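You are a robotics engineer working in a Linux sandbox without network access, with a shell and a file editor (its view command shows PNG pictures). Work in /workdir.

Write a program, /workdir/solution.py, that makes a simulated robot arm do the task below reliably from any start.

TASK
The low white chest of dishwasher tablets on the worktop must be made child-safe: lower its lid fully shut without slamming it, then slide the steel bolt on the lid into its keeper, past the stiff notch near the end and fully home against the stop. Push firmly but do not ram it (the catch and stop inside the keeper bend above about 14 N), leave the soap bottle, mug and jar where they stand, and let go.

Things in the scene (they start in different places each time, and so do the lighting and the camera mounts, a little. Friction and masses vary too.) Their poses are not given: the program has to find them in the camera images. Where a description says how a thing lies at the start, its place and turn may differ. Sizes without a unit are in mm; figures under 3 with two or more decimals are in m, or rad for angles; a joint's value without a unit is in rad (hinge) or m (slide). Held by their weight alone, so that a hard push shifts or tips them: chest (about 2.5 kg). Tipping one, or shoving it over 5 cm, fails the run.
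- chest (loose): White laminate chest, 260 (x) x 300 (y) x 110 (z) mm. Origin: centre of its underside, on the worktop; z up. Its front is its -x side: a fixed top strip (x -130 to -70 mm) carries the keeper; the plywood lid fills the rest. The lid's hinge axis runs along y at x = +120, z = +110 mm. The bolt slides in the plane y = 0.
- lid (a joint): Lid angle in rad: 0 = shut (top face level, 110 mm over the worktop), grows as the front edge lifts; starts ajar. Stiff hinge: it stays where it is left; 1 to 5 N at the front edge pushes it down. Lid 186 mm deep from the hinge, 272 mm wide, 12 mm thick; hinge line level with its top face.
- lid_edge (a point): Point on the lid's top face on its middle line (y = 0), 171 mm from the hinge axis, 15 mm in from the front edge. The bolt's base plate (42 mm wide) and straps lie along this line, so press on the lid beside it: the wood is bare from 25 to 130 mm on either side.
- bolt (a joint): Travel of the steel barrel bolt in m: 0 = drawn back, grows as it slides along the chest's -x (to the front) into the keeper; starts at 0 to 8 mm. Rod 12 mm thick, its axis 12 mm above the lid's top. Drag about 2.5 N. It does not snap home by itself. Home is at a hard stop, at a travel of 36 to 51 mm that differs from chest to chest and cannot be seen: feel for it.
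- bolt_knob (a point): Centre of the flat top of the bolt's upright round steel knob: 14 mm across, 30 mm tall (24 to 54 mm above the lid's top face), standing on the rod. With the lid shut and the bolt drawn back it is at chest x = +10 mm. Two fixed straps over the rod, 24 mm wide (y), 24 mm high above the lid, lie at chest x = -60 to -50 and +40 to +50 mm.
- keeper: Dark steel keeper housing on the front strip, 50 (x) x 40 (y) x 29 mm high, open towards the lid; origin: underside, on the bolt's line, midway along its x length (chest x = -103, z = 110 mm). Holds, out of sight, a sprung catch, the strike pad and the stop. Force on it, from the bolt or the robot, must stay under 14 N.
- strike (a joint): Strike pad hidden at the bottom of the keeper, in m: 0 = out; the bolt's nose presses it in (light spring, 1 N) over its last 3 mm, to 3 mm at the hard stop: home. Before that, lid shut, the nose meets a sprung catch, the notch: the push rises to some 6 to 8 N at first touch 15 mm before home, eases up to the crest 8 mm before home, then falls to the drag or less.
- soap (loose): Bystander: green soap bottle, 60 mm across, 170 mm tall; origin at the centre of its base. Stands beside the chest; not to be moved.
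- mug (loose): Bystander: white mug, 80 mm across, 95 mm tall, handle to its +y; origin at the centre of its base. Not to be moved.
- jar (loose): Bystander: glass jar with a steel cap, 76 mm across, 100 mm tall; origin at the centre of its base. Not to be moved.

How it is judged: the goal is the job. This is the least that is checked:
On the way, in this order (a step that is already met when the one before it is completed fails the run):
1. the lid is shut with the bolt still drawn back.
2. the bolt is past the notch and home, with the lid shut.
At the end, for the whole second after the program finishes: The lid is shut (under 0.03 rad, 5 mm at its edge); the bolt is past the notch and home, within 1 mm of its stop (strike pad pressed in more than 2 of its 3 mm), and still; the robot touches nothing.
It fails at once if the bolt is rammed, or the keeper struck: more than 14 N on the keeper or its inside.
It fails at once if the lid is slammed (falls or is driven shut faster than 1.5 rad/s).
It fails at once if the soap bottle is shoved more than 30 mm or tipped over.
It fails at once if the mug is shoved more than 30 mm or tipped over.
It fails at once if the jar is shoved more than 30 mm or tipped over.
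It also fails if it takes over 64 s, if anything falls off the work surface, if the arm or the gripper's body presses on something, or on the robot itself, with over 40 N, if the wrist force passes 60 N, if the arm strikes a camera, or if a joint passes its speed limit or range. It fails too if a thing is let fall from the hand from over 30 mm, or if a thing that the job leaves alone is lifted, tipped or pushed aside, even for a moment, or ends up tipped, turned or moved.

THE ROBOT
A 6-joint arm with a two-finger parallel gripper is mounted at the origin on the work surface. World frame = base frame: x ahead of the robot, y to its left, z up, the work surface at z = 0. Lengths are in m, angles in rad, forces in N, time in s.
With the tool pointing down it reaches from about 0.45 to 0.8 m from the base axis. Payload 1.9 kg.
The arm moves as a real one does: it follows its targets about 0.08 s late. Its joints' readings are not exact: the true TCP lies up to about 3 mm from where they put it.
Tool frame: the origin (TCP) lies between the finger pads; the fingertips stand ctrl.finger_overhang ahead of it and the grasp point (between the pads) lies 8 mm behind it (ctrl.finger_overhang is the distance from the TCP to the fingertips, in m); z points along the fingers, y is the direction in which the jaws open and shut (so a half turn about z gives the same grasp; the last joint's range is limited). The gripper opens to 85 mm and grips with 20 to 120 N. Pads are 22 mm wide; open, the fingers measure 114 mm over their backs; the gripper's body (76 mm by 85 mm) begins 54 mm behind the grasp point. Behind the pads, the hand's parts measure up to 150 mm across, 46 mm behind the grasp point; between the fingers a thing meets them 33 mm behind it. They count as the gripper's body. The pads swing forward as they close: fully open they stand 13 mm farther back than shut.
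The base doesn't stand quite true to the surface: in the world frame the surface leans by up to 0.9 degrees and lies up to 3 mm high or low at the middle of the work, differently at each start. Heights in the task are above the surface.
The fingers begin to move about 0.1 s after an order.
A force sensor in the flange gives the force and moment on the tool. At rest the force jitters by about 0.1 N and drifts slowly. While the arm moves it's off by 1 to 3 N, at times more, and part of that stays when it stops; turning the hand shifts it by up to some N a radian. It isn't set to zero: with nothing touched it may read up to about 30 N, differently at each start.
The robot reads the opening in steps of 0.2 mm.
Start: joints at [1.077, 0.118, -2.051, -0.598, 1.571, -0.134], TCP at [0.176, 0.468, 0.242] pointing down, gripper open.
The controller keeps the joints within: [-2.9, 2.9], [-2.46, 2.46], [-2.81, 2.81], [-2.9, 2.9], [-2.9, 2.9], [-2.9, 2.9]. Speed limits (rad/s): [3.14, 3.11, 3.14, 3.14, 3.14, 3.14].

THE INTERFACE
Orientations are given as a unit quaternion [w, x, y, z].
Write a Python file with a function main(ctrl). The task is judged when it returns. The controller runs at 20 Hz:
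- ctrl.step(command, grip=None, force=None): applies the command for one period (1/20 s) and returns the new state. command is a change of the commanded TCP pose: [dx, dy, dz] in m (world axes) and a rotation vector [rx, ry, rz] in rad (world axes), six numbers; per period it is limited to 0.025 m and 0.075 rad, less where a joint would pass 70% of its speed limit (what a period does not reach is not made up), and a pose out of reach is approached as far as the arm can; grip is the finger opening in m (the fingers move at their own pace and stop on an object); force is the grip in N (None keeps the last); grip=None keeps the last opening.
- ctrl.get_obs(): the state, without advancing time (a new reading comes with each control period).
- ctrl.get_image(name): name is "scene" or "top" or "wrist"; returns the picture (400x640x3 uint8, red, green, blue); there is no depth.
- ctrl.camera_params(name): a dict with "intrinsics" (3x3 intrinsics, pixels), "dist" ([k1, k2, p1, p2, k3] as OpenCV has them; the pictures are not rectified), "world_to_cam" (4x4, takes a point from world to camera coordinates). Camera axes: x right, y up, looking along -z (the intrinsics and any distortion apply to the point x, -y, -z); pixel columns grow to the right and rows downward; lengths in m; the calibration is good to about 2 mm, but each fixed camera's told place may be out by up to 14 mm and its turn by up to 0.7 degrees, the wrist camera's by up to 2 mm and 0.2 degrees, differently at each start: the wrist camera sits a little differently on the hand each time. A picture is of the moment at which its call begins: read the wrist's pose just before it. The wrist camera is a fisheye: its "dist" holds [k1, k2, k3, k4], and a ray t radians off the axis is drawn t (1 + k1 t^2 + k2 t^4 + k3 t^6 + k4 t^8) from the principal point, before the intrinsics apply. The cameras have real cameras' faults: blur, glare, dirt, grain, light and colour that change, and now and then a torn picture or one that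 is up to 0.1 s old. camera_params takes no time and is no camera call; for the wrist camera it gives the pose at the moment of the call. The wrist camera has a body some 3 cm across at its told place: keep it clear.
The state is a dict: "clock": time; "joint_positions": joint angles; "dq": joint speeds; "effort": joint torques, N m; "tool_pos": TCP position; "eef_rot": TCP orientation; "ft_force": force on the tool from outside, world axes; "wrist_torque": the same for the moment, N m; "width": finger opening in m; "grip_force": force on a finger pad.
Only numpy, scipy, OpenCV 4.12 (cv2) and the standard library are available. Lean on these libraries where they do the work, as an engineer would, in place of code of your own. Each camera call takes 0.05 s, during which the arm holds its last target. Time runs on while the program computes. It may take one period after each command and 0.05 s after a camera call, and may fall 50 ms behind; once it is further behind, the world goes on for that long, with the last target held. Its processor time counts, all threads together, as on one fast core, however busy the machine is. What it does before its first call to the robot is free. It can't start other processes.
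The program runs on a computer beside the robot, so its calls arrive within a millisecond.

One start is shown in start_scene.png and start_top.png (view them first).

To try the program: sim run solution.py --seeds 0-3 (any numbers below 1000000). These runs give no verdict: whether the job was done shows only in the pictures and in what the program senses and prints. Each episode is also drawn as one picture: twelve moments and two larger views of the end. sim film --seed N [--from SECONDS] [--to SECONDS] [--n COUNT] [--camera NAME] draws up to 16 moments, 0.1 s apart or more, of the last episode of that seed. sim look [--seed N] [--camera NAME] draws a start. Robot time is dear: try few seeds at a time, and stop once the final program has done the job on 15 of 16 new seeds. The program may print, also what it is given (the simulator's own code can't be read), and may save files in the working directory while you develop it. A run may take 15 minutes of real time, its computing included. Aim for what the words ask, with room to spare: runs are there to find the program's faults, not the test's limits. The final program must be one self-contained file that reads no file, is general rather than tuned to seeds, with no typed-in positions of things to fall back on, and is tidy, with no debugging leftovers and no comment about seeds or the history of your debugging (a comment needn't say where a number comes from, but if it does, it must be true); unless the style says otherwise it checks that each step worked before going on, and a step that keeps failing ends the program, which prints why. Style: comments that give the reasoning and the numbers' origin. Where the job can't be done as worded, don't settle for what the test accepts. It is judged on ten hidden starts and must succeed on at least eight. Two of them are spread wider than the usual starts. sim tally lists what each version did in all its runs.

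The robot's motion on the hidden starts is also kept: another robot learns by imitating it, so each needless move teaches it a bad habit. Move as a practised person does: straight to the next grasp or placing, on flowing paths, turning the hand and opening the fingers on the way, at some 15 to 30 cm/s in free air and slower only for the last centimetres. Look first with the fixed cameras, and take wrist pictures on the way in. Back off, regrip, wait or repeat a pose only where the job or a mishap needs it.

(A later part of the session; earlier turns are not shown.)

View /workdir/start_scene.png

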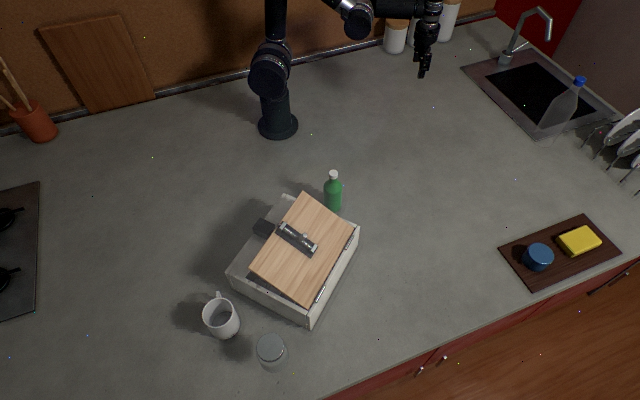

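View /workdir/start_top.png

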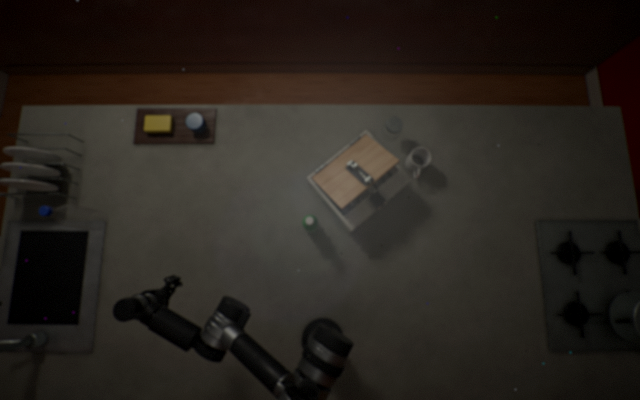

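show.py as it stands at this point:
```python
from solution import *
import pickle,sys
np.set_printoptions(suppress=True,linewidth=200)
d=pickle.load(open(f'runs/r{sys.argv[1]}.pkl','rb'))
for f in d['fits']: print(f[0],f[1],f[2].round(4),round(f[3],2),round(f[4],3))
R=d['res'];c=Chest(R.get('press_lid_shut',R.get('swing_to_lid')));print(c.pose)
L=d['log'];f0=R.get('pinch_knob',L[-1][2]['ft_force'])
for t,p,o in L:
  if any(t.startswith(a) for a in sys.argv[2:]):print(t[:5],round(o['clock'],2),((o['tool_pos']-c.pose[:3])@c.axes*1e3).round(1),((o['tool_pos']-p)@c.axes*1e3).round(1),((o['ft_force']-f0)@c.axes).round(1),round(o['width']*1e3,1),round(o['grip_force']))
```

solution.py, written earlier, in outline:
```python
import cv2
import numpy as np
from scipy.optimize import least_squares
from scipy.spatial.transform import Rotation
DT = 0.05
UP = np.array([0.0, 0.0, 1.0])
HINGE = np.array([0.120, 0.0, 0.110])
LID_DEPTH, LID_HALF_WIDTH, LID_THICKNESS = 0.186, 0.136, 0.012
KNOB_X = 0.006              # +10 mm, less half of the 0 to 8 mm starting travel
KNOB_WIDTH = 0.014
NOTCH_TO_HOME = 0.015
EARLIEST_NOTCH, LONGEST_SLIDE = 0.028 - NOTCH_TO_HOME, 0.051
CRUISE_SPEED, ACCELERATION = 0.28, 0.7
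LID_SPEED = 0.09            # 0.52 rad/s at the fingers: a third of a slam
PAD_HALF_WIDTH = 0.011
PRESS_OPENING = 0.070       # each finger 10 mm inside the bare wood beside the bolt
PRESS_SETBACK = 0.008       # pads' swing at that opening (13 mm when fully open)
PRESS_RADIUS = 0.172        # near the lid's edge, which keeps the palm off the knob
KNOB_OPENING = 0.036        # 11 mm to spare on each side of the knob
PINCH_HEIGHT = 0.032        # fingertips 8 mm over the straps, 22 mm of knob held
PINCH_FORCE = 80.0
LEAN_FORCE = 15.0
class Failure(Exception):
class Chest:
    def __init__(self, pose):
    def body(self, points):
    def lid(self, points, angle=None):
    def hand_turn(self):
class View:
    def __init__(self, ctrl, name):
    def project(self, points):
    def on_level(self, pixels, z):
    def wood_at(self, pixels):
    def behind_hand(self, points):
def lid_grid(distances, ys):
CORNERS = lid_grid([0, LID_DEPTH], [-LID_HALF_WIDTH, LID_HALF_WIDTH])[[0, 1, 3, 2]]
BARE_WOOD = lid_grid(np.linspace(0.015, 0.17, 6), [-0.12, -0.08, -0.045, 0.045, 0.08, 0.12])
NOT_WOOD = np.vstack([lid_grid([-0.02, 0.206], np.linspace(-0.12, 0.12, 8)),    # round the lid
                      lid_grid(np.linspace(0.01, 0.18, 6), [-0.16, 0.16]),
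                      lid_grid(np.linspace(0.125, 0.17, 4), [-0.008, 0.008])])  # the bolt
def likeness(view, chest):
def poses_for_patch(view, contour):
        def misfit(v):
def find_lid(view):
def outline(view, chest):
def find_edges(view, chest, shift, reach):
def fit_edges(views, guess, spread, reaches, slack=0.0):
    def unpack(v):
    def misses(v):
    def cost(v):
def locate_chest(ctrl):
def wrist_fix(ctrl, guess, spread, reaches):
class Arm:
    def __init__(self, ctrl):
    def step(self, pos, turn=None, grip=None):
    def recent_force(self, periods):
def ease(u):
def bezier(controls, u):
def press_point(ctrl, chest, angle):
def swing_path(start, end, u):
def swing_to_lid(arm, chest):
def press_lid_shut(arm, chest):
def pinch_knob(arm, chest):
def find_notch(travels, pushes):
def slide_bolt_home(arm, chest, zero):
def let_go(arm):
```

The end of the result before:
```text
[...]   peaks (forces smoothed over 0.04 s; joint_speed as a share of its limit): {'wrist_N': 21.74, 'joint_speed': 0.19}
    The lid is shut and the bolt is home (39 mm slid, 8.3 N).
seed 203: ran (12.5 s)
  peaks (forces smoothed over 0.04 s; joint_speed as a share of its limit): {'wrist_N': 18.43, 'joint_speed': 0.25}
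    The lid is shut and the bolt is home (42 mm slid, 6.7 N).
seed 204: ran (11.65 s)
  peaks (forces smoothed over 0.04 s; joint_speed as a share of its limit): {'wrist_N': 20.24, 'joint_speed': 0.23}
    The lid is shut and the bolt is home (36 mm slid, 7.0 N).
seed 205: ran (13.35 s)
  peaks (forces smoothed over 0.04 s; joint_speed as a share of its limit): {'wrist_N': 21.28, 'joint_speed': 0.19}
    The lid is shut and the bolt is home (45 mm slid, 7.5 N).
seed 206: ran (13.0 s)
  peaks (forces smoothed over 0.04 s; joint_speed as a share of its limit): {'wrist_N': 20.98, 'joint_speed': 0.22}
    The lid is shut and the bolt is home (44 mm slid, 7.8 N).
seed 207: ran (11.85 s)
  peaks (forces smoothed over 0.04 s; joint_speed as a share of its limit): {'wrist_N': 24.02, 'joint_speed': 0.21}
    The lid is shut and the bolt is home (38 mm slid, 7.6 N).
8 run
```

```bash
cd /workdir; cat solution.py wrap.py > dbg.py; sim run dbg.py --seeds 200 | grep -e home -e Stop; python3 summ.py 11 11; python3 show.py 11 slide let | tail -52 | head -40
```

View /workdir/w.png

```text
    The lid is shut and the bolt is home (45 mm slid, 5.9 N).
11 pose [ 0.52  0.09  0.   -0.55  0.47] coarse [ -2.  -6.   0.   7. -34.] shut-swing [ 0.   3.2 -0.7  5.7] q [0.92, 1.0, 1.0, 0.98, 0.98]
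   T 11.6 lidF 19.8 hopF [3.6 2.9 3.1] travel 44.9 push max 6.4 letgo min -1.1 side 5.1 y -0.4 dz -0.8 chest moved [0.7 0.5 1.5] lid -0.003
slide 9.0 [-32.1  -1.  151.4] [5.2 0.  4.1] [ 2.9 -0.6 15.2] 11.3 80
slide 9.05 [-32.7  -1.  151.4] [5.2 0.  4.1] [ 2.6 -1.1 15.3] 11.3 80
slide 9.1 [-33.3  -1.  151.4] [5.2 0.  4.1] [ 2.9 -1.1 15.1] 11.3 80
slide 9.15 [-33.8  -1.  151.4] [5.2 0.1 4. ] [ 2.5 -1.4 15.7] 11.3 80
slide 9.2 [-34.4  -1.  151.3] [5.1 0.1 4. ] [ 2.3 -1.6 15.8] 11.3 80
slide 9.25 [-35.   -1.  151.3] [5.1 0.1 4. ] [ 2.5 -1.  15.9] 11.3 80
slide 9.3 [-35.6  -1.  151.3] [5.1 0.1 4. ] [ 2.2 -1.  15.6] 11.3 80
slide 9.35 [-36.2  -1.  151.3] [4.9 0.1 4. ] [ 2.5 -1.2 15. ] 11.3 80
slide 9.4 [-36.6  -1.  151.3] [4.7 0.1 4. ] [ 2.7 -0.4 14.8] 11.3 80
slide 9.45 [-37.   -1.  151.4] [4.5 0.1 4. ] [ 3.   0.1 14.3] 11.3 80
slide 9.5 [-37.2  -1.  151.4] [4.5 0.1 4. ] [ 3.4 -0.2 14.3] 11.3 80
slide 9.55 [-37.3  -1.  151.4] [4.5 0.1 4. ] [ 3.7  0.  14.3] 11.3 80
slide 9.6 [-37.5  -1.  151.4] [4.5 0.1 4. ] [ 3.7  0.1 14. ] 11.3 80
slide 9.65 [-37.6  -1.  151.4] [4.5 0.1 4. ] [ 3.4 -0.2 14.2] 11.3 80
slide 9.7 [-37.7  -1.  151.4] [4.5 0.1 4.1] [ 3.6 -0.5 14.5] 11.3 80
slide 9.75 [-37.8  -1.  151.3] [4.6 0.2 4.1] [ 3.4 -0.5 14.3] 11.3 80
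slide 9.8 [-38.   -1.  151.3] [4.6 0.2 4.1] [ 3.6 -0.5 14.7] 11.3 80
slide 9.85 [-38.1  -1.  151.3] [4.6 0.2 4.1] [ 3.6  0.2 14.3] 11.3 80
slide 9.9 [-38.2  -1.  151.3] [4.6 0.2 4.1] [ 4.1  0.2 14.5] 11.3 80
slide 9.95 [-38.4  -1.  151.3] [4.6 0.2 4.1] [ 3.8  0.2 14. ] 11.3 80
slide 10.0 [-38.5  -1.  151.3] [4.6 0.2 4.1] [ 3.8 -0.  14.5] 11.3 80
slide 10.05 [-38.6  -1.  151.3] [4.6 0.2 4.1] [ 3.6  0.  14.7] 11.3 80
slide 10.1 [-38.8  -1.  151.3] [4.6 0.2 4.1] [ 3.2 -0.6 14.7] 11.3 80
slide 10.15 [-38.9  -1.  151.3] [4.6 0.2 4.1] [ 3.6 -0.3 14.6] 11.3 80
slide 10.2 [-39.   -1.  151.3] [4.6 0.2 4.1] [ 3.7 -0.4 14.1] 11.3 80
slide 10.25 [-39.2  -1.  151.3] [4.6 0.2 4.1] [ 4.  -0.5 14.7] 11.3 80
slide 10.3 [-39.3  -1.  151.3] [4.6 0.2 4.1] [ 4.2 -0.3 14.5] 11.3 80
slide 10.35 [-39.4  -1.  151.4] [4.7 0.2 4.2] [ 5.6 -0.3 13.7] 11.3 80
slide 10.4 [-39.4  -1.  151.4] [4.7 0.2 4.2] [ 5.9  0.5 13.1] 11.3 80
let_g 10.45 [-39.5  -1.  151.4] [4.  0.1 3.6] [ 5.9  0.7 12.5] 11.3 80
let_g 10.5 [-39.5  -1.  151.4] [3.3 0.1 3.1] [5.5 0.8 9.3] 11.3 80
let_g 10.55 [-39.5  -1.1 151.5] [2.6 0.1 2.6] [6.4 1.3 6.2] 11.3 79
let_g 10.6 [-39.7  -1.1 151.5] [ 1.8 -0.   2. ] [6.  3.1 7.2] 11.3 79
let_g 10.65 [-39.8  -1.2 151.5] [ 1.1 -0.1  1.4] [5.6 3.3 5. ] 11.3 79
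let_g 10.7 [-39.8  -1.2 151.6] [ 1.1 -0.1  1.5] [5.  3.7 2.5] 11.3 79
let_g 10.75 [-39.8  -1.2 151.6] [ 1.1 -0.1  1.5] [5.1 3.8 2.5] 11.3 79
let_g 10.8 [-40.1  -1.4 151.3] [ 0.8 -0.3  1.2] [-0.2  1.1  0.3] 17.1 0
let_g 10.85 [-40.3  -1.6 150.9] [ 0.5 -0.5  0.8] [-1.   0.7 -0.2] 24.4 0
let_g 10.9 [-40.5  -1.7 150.7] [ 0.3 -0.6 -0.8] [-0.8  0.6 -0.3] 32.0 0
let_g 10.95 [-41.1  -2.1 150.5] [-0.2 -1.  -4.8] [-0.4  0.8 -0.7] 35.9 0
```

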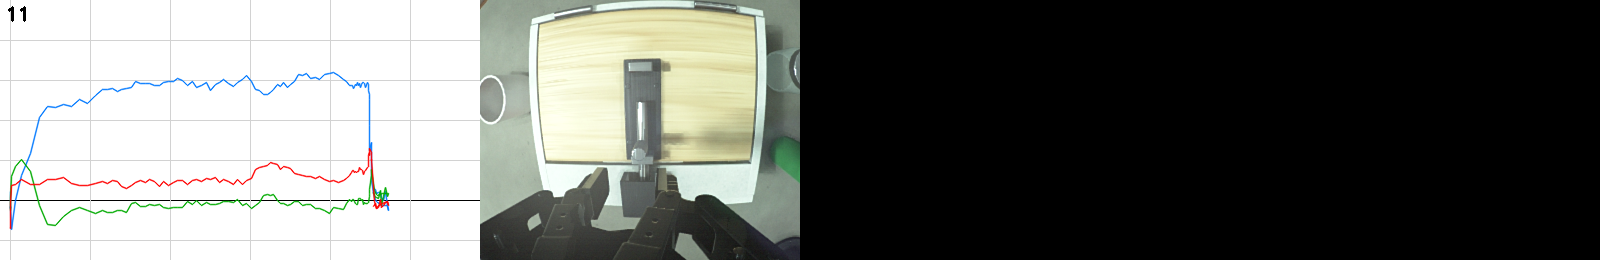

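```bash
cd /workdir; sim run solution.py --seeds 208-215 | grep -v -e printed -e drawn; sim tally; python3 - <<'E'
import cv2,glob,re,numpy as np
ims=[]
for s in range(200,216):
    f=sorted(glob.glob(f'pics/film_*_{s}.png'),key=lambda n:int(n.split('_')[1]))[0]
    im=cv2.imread(f); a=im[675+80:675+330,130:470]; b=np.vstack([cv2.resize(im[0:225,0:300],(167,125)),cv2.resize(im[450:675,900:1200],(167,125))])
    ims.append(np.hstack([a,b]))
cv2.imwrite('w.png',np.vstack([np.hstack(ims[i:i+4]) for i in range(0,16,4)]))
E
```

View /workdir/w.png

```text
seed 208: ran (12.6 s)
  peaks (forces smoothed over 0.04 s; joint_speed as a share of its limit): {'wrist_N': 23.23, 'joint_speed': 0.22}
    The lid is shut and the bolt is home (45 mm slid, 7.3 N).
seed 209: ran (12.9 s)
  peaks (forces smoothed over 0.04 s; joint_speed as a share of its limit): {'wrist_N': 20.63, 'joint_speed': 0.19}
    The lid is shut and the bolt is home (45 mm slid, 8.0 N).
seed 210: ran (11.7 s)
  peaks (forces smoothed over 0.04 s; joint_speed as a share of its limit): {'wrist_N': 23.47, 'joint_speed': 0.21}
    The lid is shut and the bolt is home (30 mm slid, 8.5 N).
seed 211: ran (12.6 s)
  peaks (forces smoothed over 0.04 s; joint_speed as a share of its limit): {'wrist_N': 18.96, 'joint_speed': 0.19}
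    The lid is shut and the bolt is home (30 mm slid, 8.6 N).
seed 212: ran (14.15 s)
  peaks (forces smoothed over 0.04 s; joint_speed as a share of its limit): {'wrist_N': 21.24, 'joint_speed': 0.21}
    The lid is shut and the bolt is home (48 mm slid, 7.5 N).
seed 213: ran (12.6 s)
  peaks (forces smoothed over 0.04 s; joint_speed as a share of its limit): {'wrist_N': 20.77, 'joint_speed': 0.22}
    The lid is shut and the bolt is home (44 mm slid, 7.7 N).
seed 214: ran (5.35 s)
  peaks (forces smoothed over 0.04 s; joint_speed as a share of its limit): {'wrist_N': 2.29, 'joint_speed': 0.19}
    Stopped: the wrist camera cannot make out the lid.
seed 215: ran (13.3 s)
  peaks (forces smoothed over 0.04 s; joint_speed as a share of its limit): {'wrist_N': 16.64, 'joint_speed': 0.19}
    The lid is shut and the bolt is home (40 mm slid, 7.8 N).
8 run
version 1, grab.py: 12 runs, on seeds 0-11; peak wrist force 0 N, highest fall 0 mm, largest shift of a thing to be left alone 0 mm
version 2, ex1.py: 1 runs, on seeds 4; peak wrist force 20 N, highest fall 0 mm, largest shift of a thing to be left alone 0 mm
version 3, ex2.py: 1 runs, on seeds 2; peak wrist force 14 N, highest fall 0 mm, largest shift of a thing to be left alone 0 mm
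version 4, dbg.py: 1 runs, on seeds 2; peak wrist force 20 N, highest fall 0 mm, largest shift of a thing to be left alone 0 mm
version 5, dbg.py: 4 runs, on seeds 4,7,9-10; peak wrist force 22 N, highest fall 0 mm, largest shift of a thing to be left alone 0 mm
version 6, dbg.py: 6 runs, on seeds 101-106; peak wrist force 27 N, highest fall 0 mm, largest shift of a thing to be left alone 0 mm
version 7, solution.py as it stands: 16 runs, on seeds 200-215; peak wrist force 24 N, highest fall 0 mm, largest shift of a thing to be left alone 0 mm
version 8, dbg.py: 1 runs, on seeds 200; peak wrist force 20 N, highest fall 0 mm, largest shift of a thing to be left alone 0 mm
```

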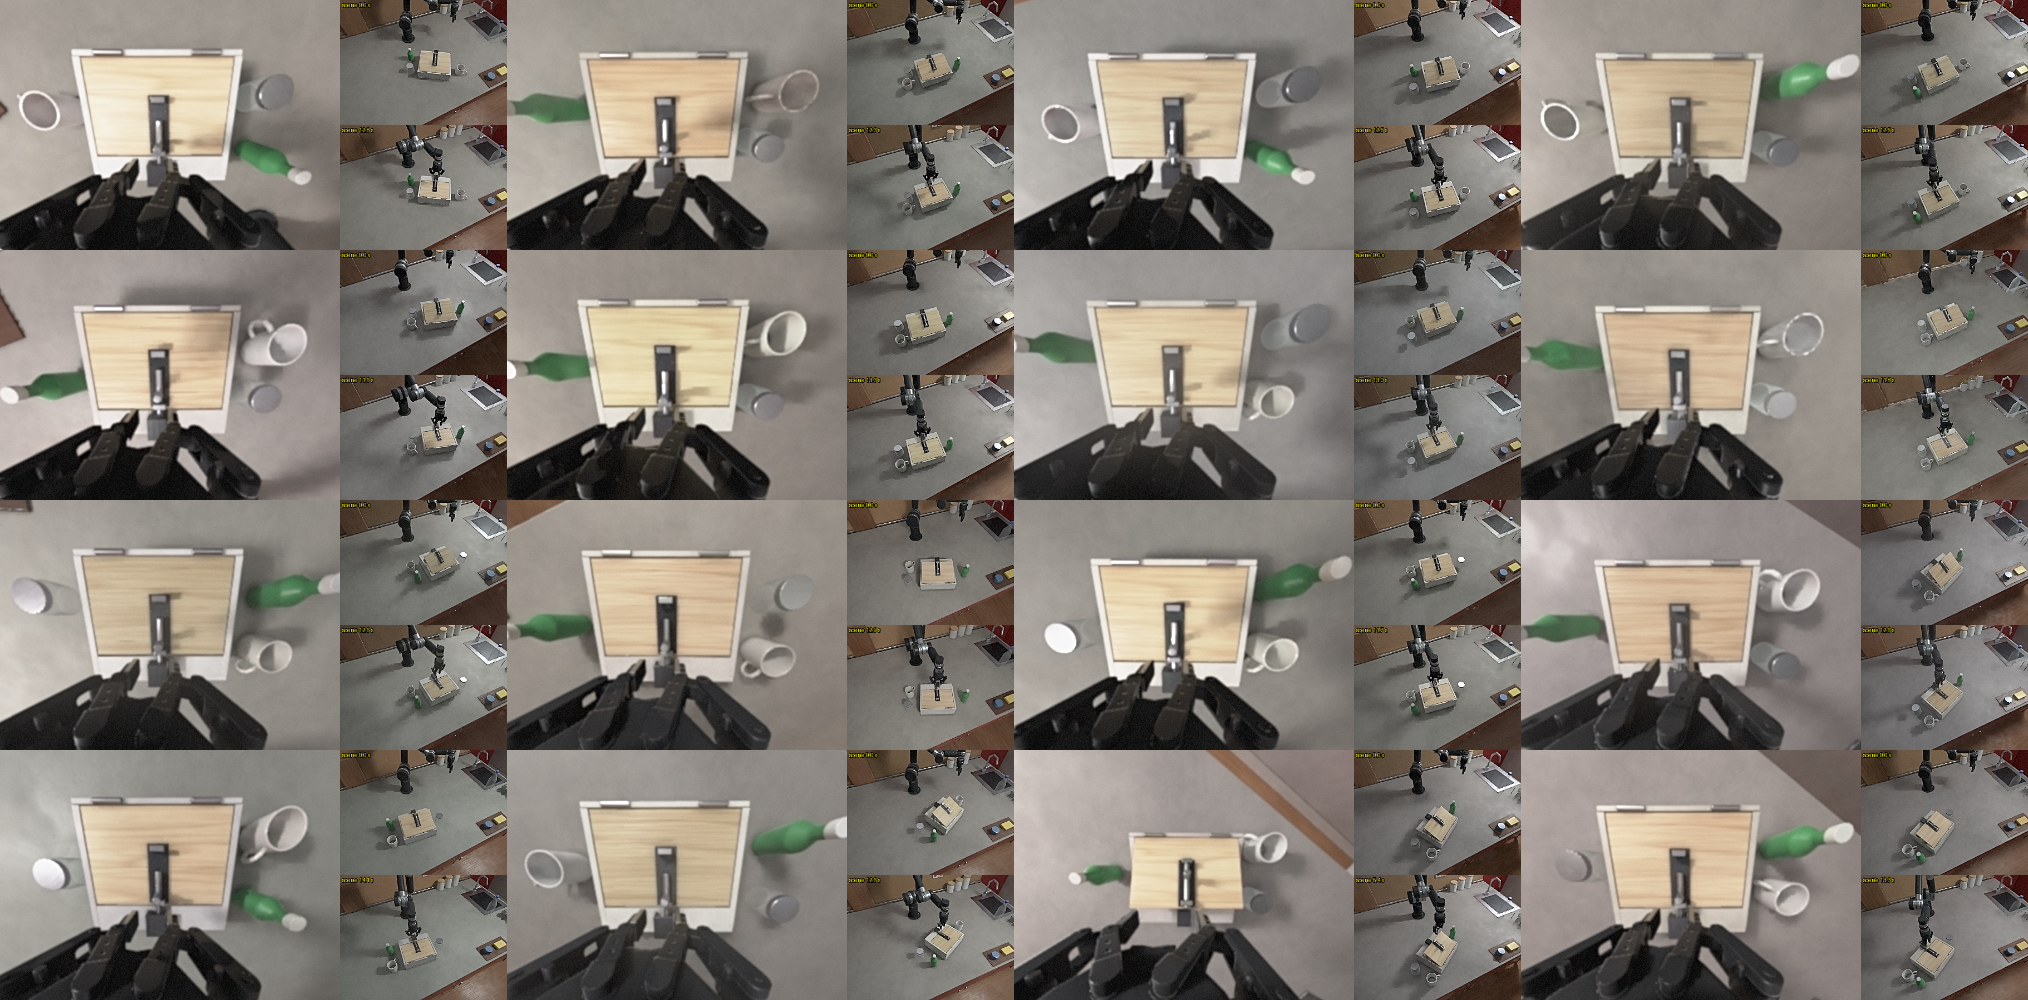

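```bash
cd /workdir; sim run dbg.py --seeds 214 | grep -e home -e Stop -e run; cat > t7.py <<'E'
from solution import *
import pickle
np.set_printoptions(suppress=True,linewidth=220)
d=pickle.load(open('runs/r12.pkl','rb'))
for f in d['fits']: print(f[0],f[2].round(3),round(f[3],2))
class F:
    def __init__(s,p): s.p=p
    def get_obs(s): return s.p[3]
    def camera_params(s,n): return s.p[2]
    def get_image(s,n): return s.p[4]
c=Chest(d['res']['locate_chest']);ims=[]
for p in d['pics'][2:7:2]:
    v=View(F(p),'wrist');im=p[4][...,::-1].copy()
    pts,fo,n,u=find_edges(v,c,0,12)
    for a in v.project(c.lid(pts)):cv2.circle(im,tuple(a.round().astype(int)),1,(0,0,255),-1)
    for a in fo[u]:cv2.circle(im,tuple(a.round().astype(int)),1,(255,0,0),-1)
    ims.append(np.hstack([im,cv2.cvtColor(np.clip(v.wood*600+50,0,255).astype(np.uint8),cv2.COLOR_GRAY2BGR)]))
cv2.imwrite('w.png',np.vstack(ims))
E
python3 t7.py
```

View /workdir/w.png

```text
    Stopped: the wrist camera cannot make out the lid.
    run 12
1 run
locate_chest [ 0.6   -0.04   0.001  0.563  0.379] 0.91
swing_to_lid [ 0.598 -0.027  0.003  0.554  0.448] 0.67
swing_to_lid [ 0.599 -0.029  0.003  0.559  0.431] 0.56
swing_to_lid [ 0.6   -0.03   0.002  0.557  0.409] 0.64
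swing_to_lid [ 0.601 -0.03   0.001  0.554  0.406] 0.51
swing_to_lid [ 0.599 -0.041 -0.002  0.555  0.375] 0.6
swing_to_lid [ 0.601 -0.029  0.001  0.551  0.415] 0.46
swing_to_lid [ 0.602 -0.029  0.001  0.553  0.413] 0.48
swing_to_lid [ 0.602 -0.03   0.001  0.561  0.402] 0.33
swing_to_lid [ 0.602 -0.029  0.001  0.554  0.414] 0.52
```

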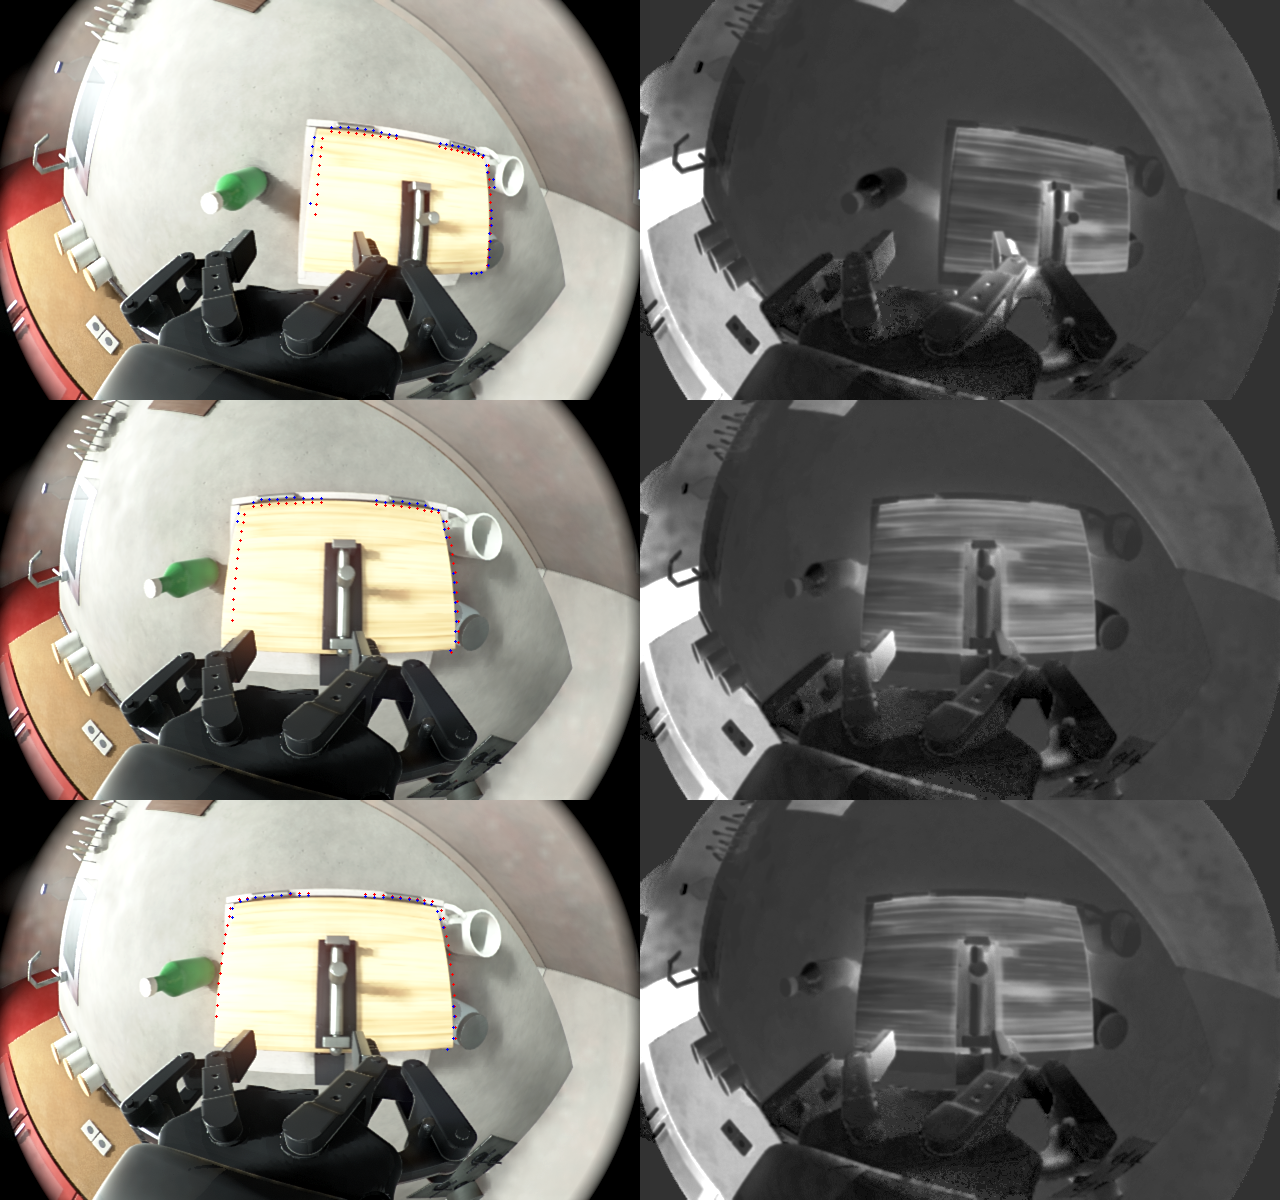

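```bash
cd /workdir; cat > t8.py <<'E'
import solution as S
from solution import *
import pickle,glob,collections
rng=np.random.default_rng(0)
class F:
    def __init__(s,p,g): s.p=p;s.im=np.clip(p[4]*float(g),0,255).astype(np.uint8)
    def get_obs(s): return s.p[3]
    def camera_params(s,n): return s.p[2]
    def get_image(s,n): return s.im
def bh(self,points):
    if not self.on_wrist: return np.zeros(len(points),bool)
    eye, rays = (self.eye - self.tcp) @ self.hand, (points - self.eye) @ self.hand
    c = eye + rays * (PAD_HALF_WIDTH - eye[0]) / np.minimum(rays[:, :1], -1e-6)
    return (np.abs(c[:,1])<np.minimum(.058-.6*c[:,2],.085))&(c[:,2]<.008)
View.behind_hand=bh
var={'A':lambda r:0*r,'lin':lambda r:.35*r/255,'clip':lambda r:.12*np.clip((r-235)/18,0,1),'clip2':lambda r:.1*np.clip((r-215)/40,0,1)}
for g in (1,1.4,1.8,'214'):
    res=collections.defaultdict(lambda:[0,0,0]);er=collections.defaultdict(list)
    for k in (range(12) if g!='214' else [12]):
        d=pickle.load(open(f'runs/r{k}.pkl','rb'));ref=d['res'].get('swing_to_lid',np.array([.6,-.0285,.001,.556,.42]))
        for p in [p for p in d['pics'] if p[0]=='swing_to_lid']:
            f=F(p,1 if g=='214' else g);v=View(f,'wrist');w=v.wood;r=cv2.GaussianBlur(f.im,(0,0),.8)[...,0].astype(np.float32)
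            for _ in range(2):
                gs=Chest(ref+rng.uniform(-1,1,5)*[.02,.02,.004,.04,.12]);o={}
                for n,fn in var.items():
                    v.wood=w+fn(r);o[n]=fit_edges([v],gs,(0.02, 0.02, 0.003, 0.05, 0.15), (28, 12, 5, 3))
                for n in list(var)[1:]: o['A+'+n]=o['A'] if o['A'][1]>.8 else max(o['A'],o[n],key=lambda a:a[1])
                for n,(c,q) in o.items():
                    e=np.linalg.norm(c.lid([.172,0,0])-Chest(ref).lid([.172,0,0]))
                    res[n][2 if q<=.7 else 0 if e<.006 else 1]+=1
                    if q>.7: er[n].append(e)
    print(g,{n:(*a,round(float(np.median(er[n] or [0]))*1e3,1)) for n,a in res.items()})
for g in (1,1.3,1.5,1.8):
  for cam in('scene','top'):
    out={}
    for n,fn in var.items():
        s=''
        for k in range(12):
            d=pickle.load(open(f'data/s{k}.pkl','rb'));mk=lambda c,g:F((0,0,d[c+'_p'],d['obs'],d[c][0]),g)
            ref=find_lid(View(mk('scene',1),'scene'));f=mk(cam,g);v=View(f,cam);v.wood=v.wood+fn(cv2.GaussianBlur(f.im,(0,0),.8)[...,0].astype(np.float32))
            c=find_lid(v);q=0
            if c: c,q=fit_edges([v],c,(0.03, 0.03, 0.002, 0.1, 0.2), (12, 6, 3), slack=4.0)
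            s+='-' if q<=.75 else 'o' if np.linalg.norm((c.pose-ref.pose)[:2])<.035 and abs(c.pose[3]-ref.pose[3])<.2 else 'X'
        out[n]=s
    print(g,cam,out)
E
python3 t8.py
```

```text
1 {'A': (66, 6, 0, 1.1), 'lin': (65, 7, 0, 1.0), 'clip': (66, 6, 0, 1.0), 'clip2': (66, 6, 0, 0.9), 'A+lin': (66, 6, 0, 1.1), 'A+clip': (66, 6, 0, 1.1), 'A+clip2': (66, 6, 0, 1.1)}
1.4 {'A': (60, 4, 8, 1.8), 'lin': (52, 8, 12, 1.3), 'clip': (60, 7, 5, 1.2), 'clip2': (60, 4, 8, 1.1), 'A+lin': (60, 4, 8, 1.8), 'A+clip': (62, 5, 5, 1.7), 'A+clip2': (62, 4, 6, 1.6)}
1.8 {'A': (32, 6, 34, 3.4), 'lin': (20, 6, 46, 1.3), 'clip': (29, 12, 31, 1.4), 'clip2': (31, 12, 29, 2.0), 'A+lin': (32, 6, 34, 3.4), 'A+clip': (36, 10, 26, 3.2), 'A+clip2': (41, 6, 25, 3.0)}
214 {'A': (0, 0, 18, 0.0), 'lin': (16, 0, 2, 3.1), 'clip': (12, 2, 4, 2.2), 'clip2': (6, 0, 12, 2.1), 'A+lin': (16, 0, 2, 3.1), 'A+clip': (12, 2, 4, 2.2), 'A+clip2': (6, 0, 12, 2.1)}
1 scene {'A': 'oooooooooooo', 'lin': 'oooooooooooo', 'clip': 'oooooooooooo', 'clip2': 'oooooooooooo'}
1 top {'A': 'ooooooooo-oo', 'lin': '-oooooooo--o', 'clip': 'oooooooooooo', 'clip2': 'oooooooooooo'}
1.3 scene {'A': 'oooooooo--oo', 'lin': 'oooooooooooo', 'clip': 'ooooooooo-oo', 'clip2': 'oooooooooooo'}
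1.3 top {'A': '--oo--ooo---', 'lin': '-oooo-ooo---', 'clip': '--oo--ooo---', 'clip2': '--ooo-ooo---'}
1.5 scene {'A': '--o-o-oo--oo', 'lin': '-oo-oooo--oo', 'clip': '-ooooooo--oo', 'clip2': '-oo-oooo--oo'}
1.5 top {'A': '--o---ooo---', 'lin': '--oo--ooo---', 'clip': '--o---ooo---', 'clip2': '--oo--ooo---'}
1.8 scene {'A': '-------o---o', 'lin': '------oo--oo', 'clip': '-o----oo--oo', 'clip2': '-o----oo--oo'}
1.8 top {'A': '--o---ooo---', 'lin': '--o---ooo---', 'clip': '--o---ooo---', 'clip2': '--o---ooo---'}
```

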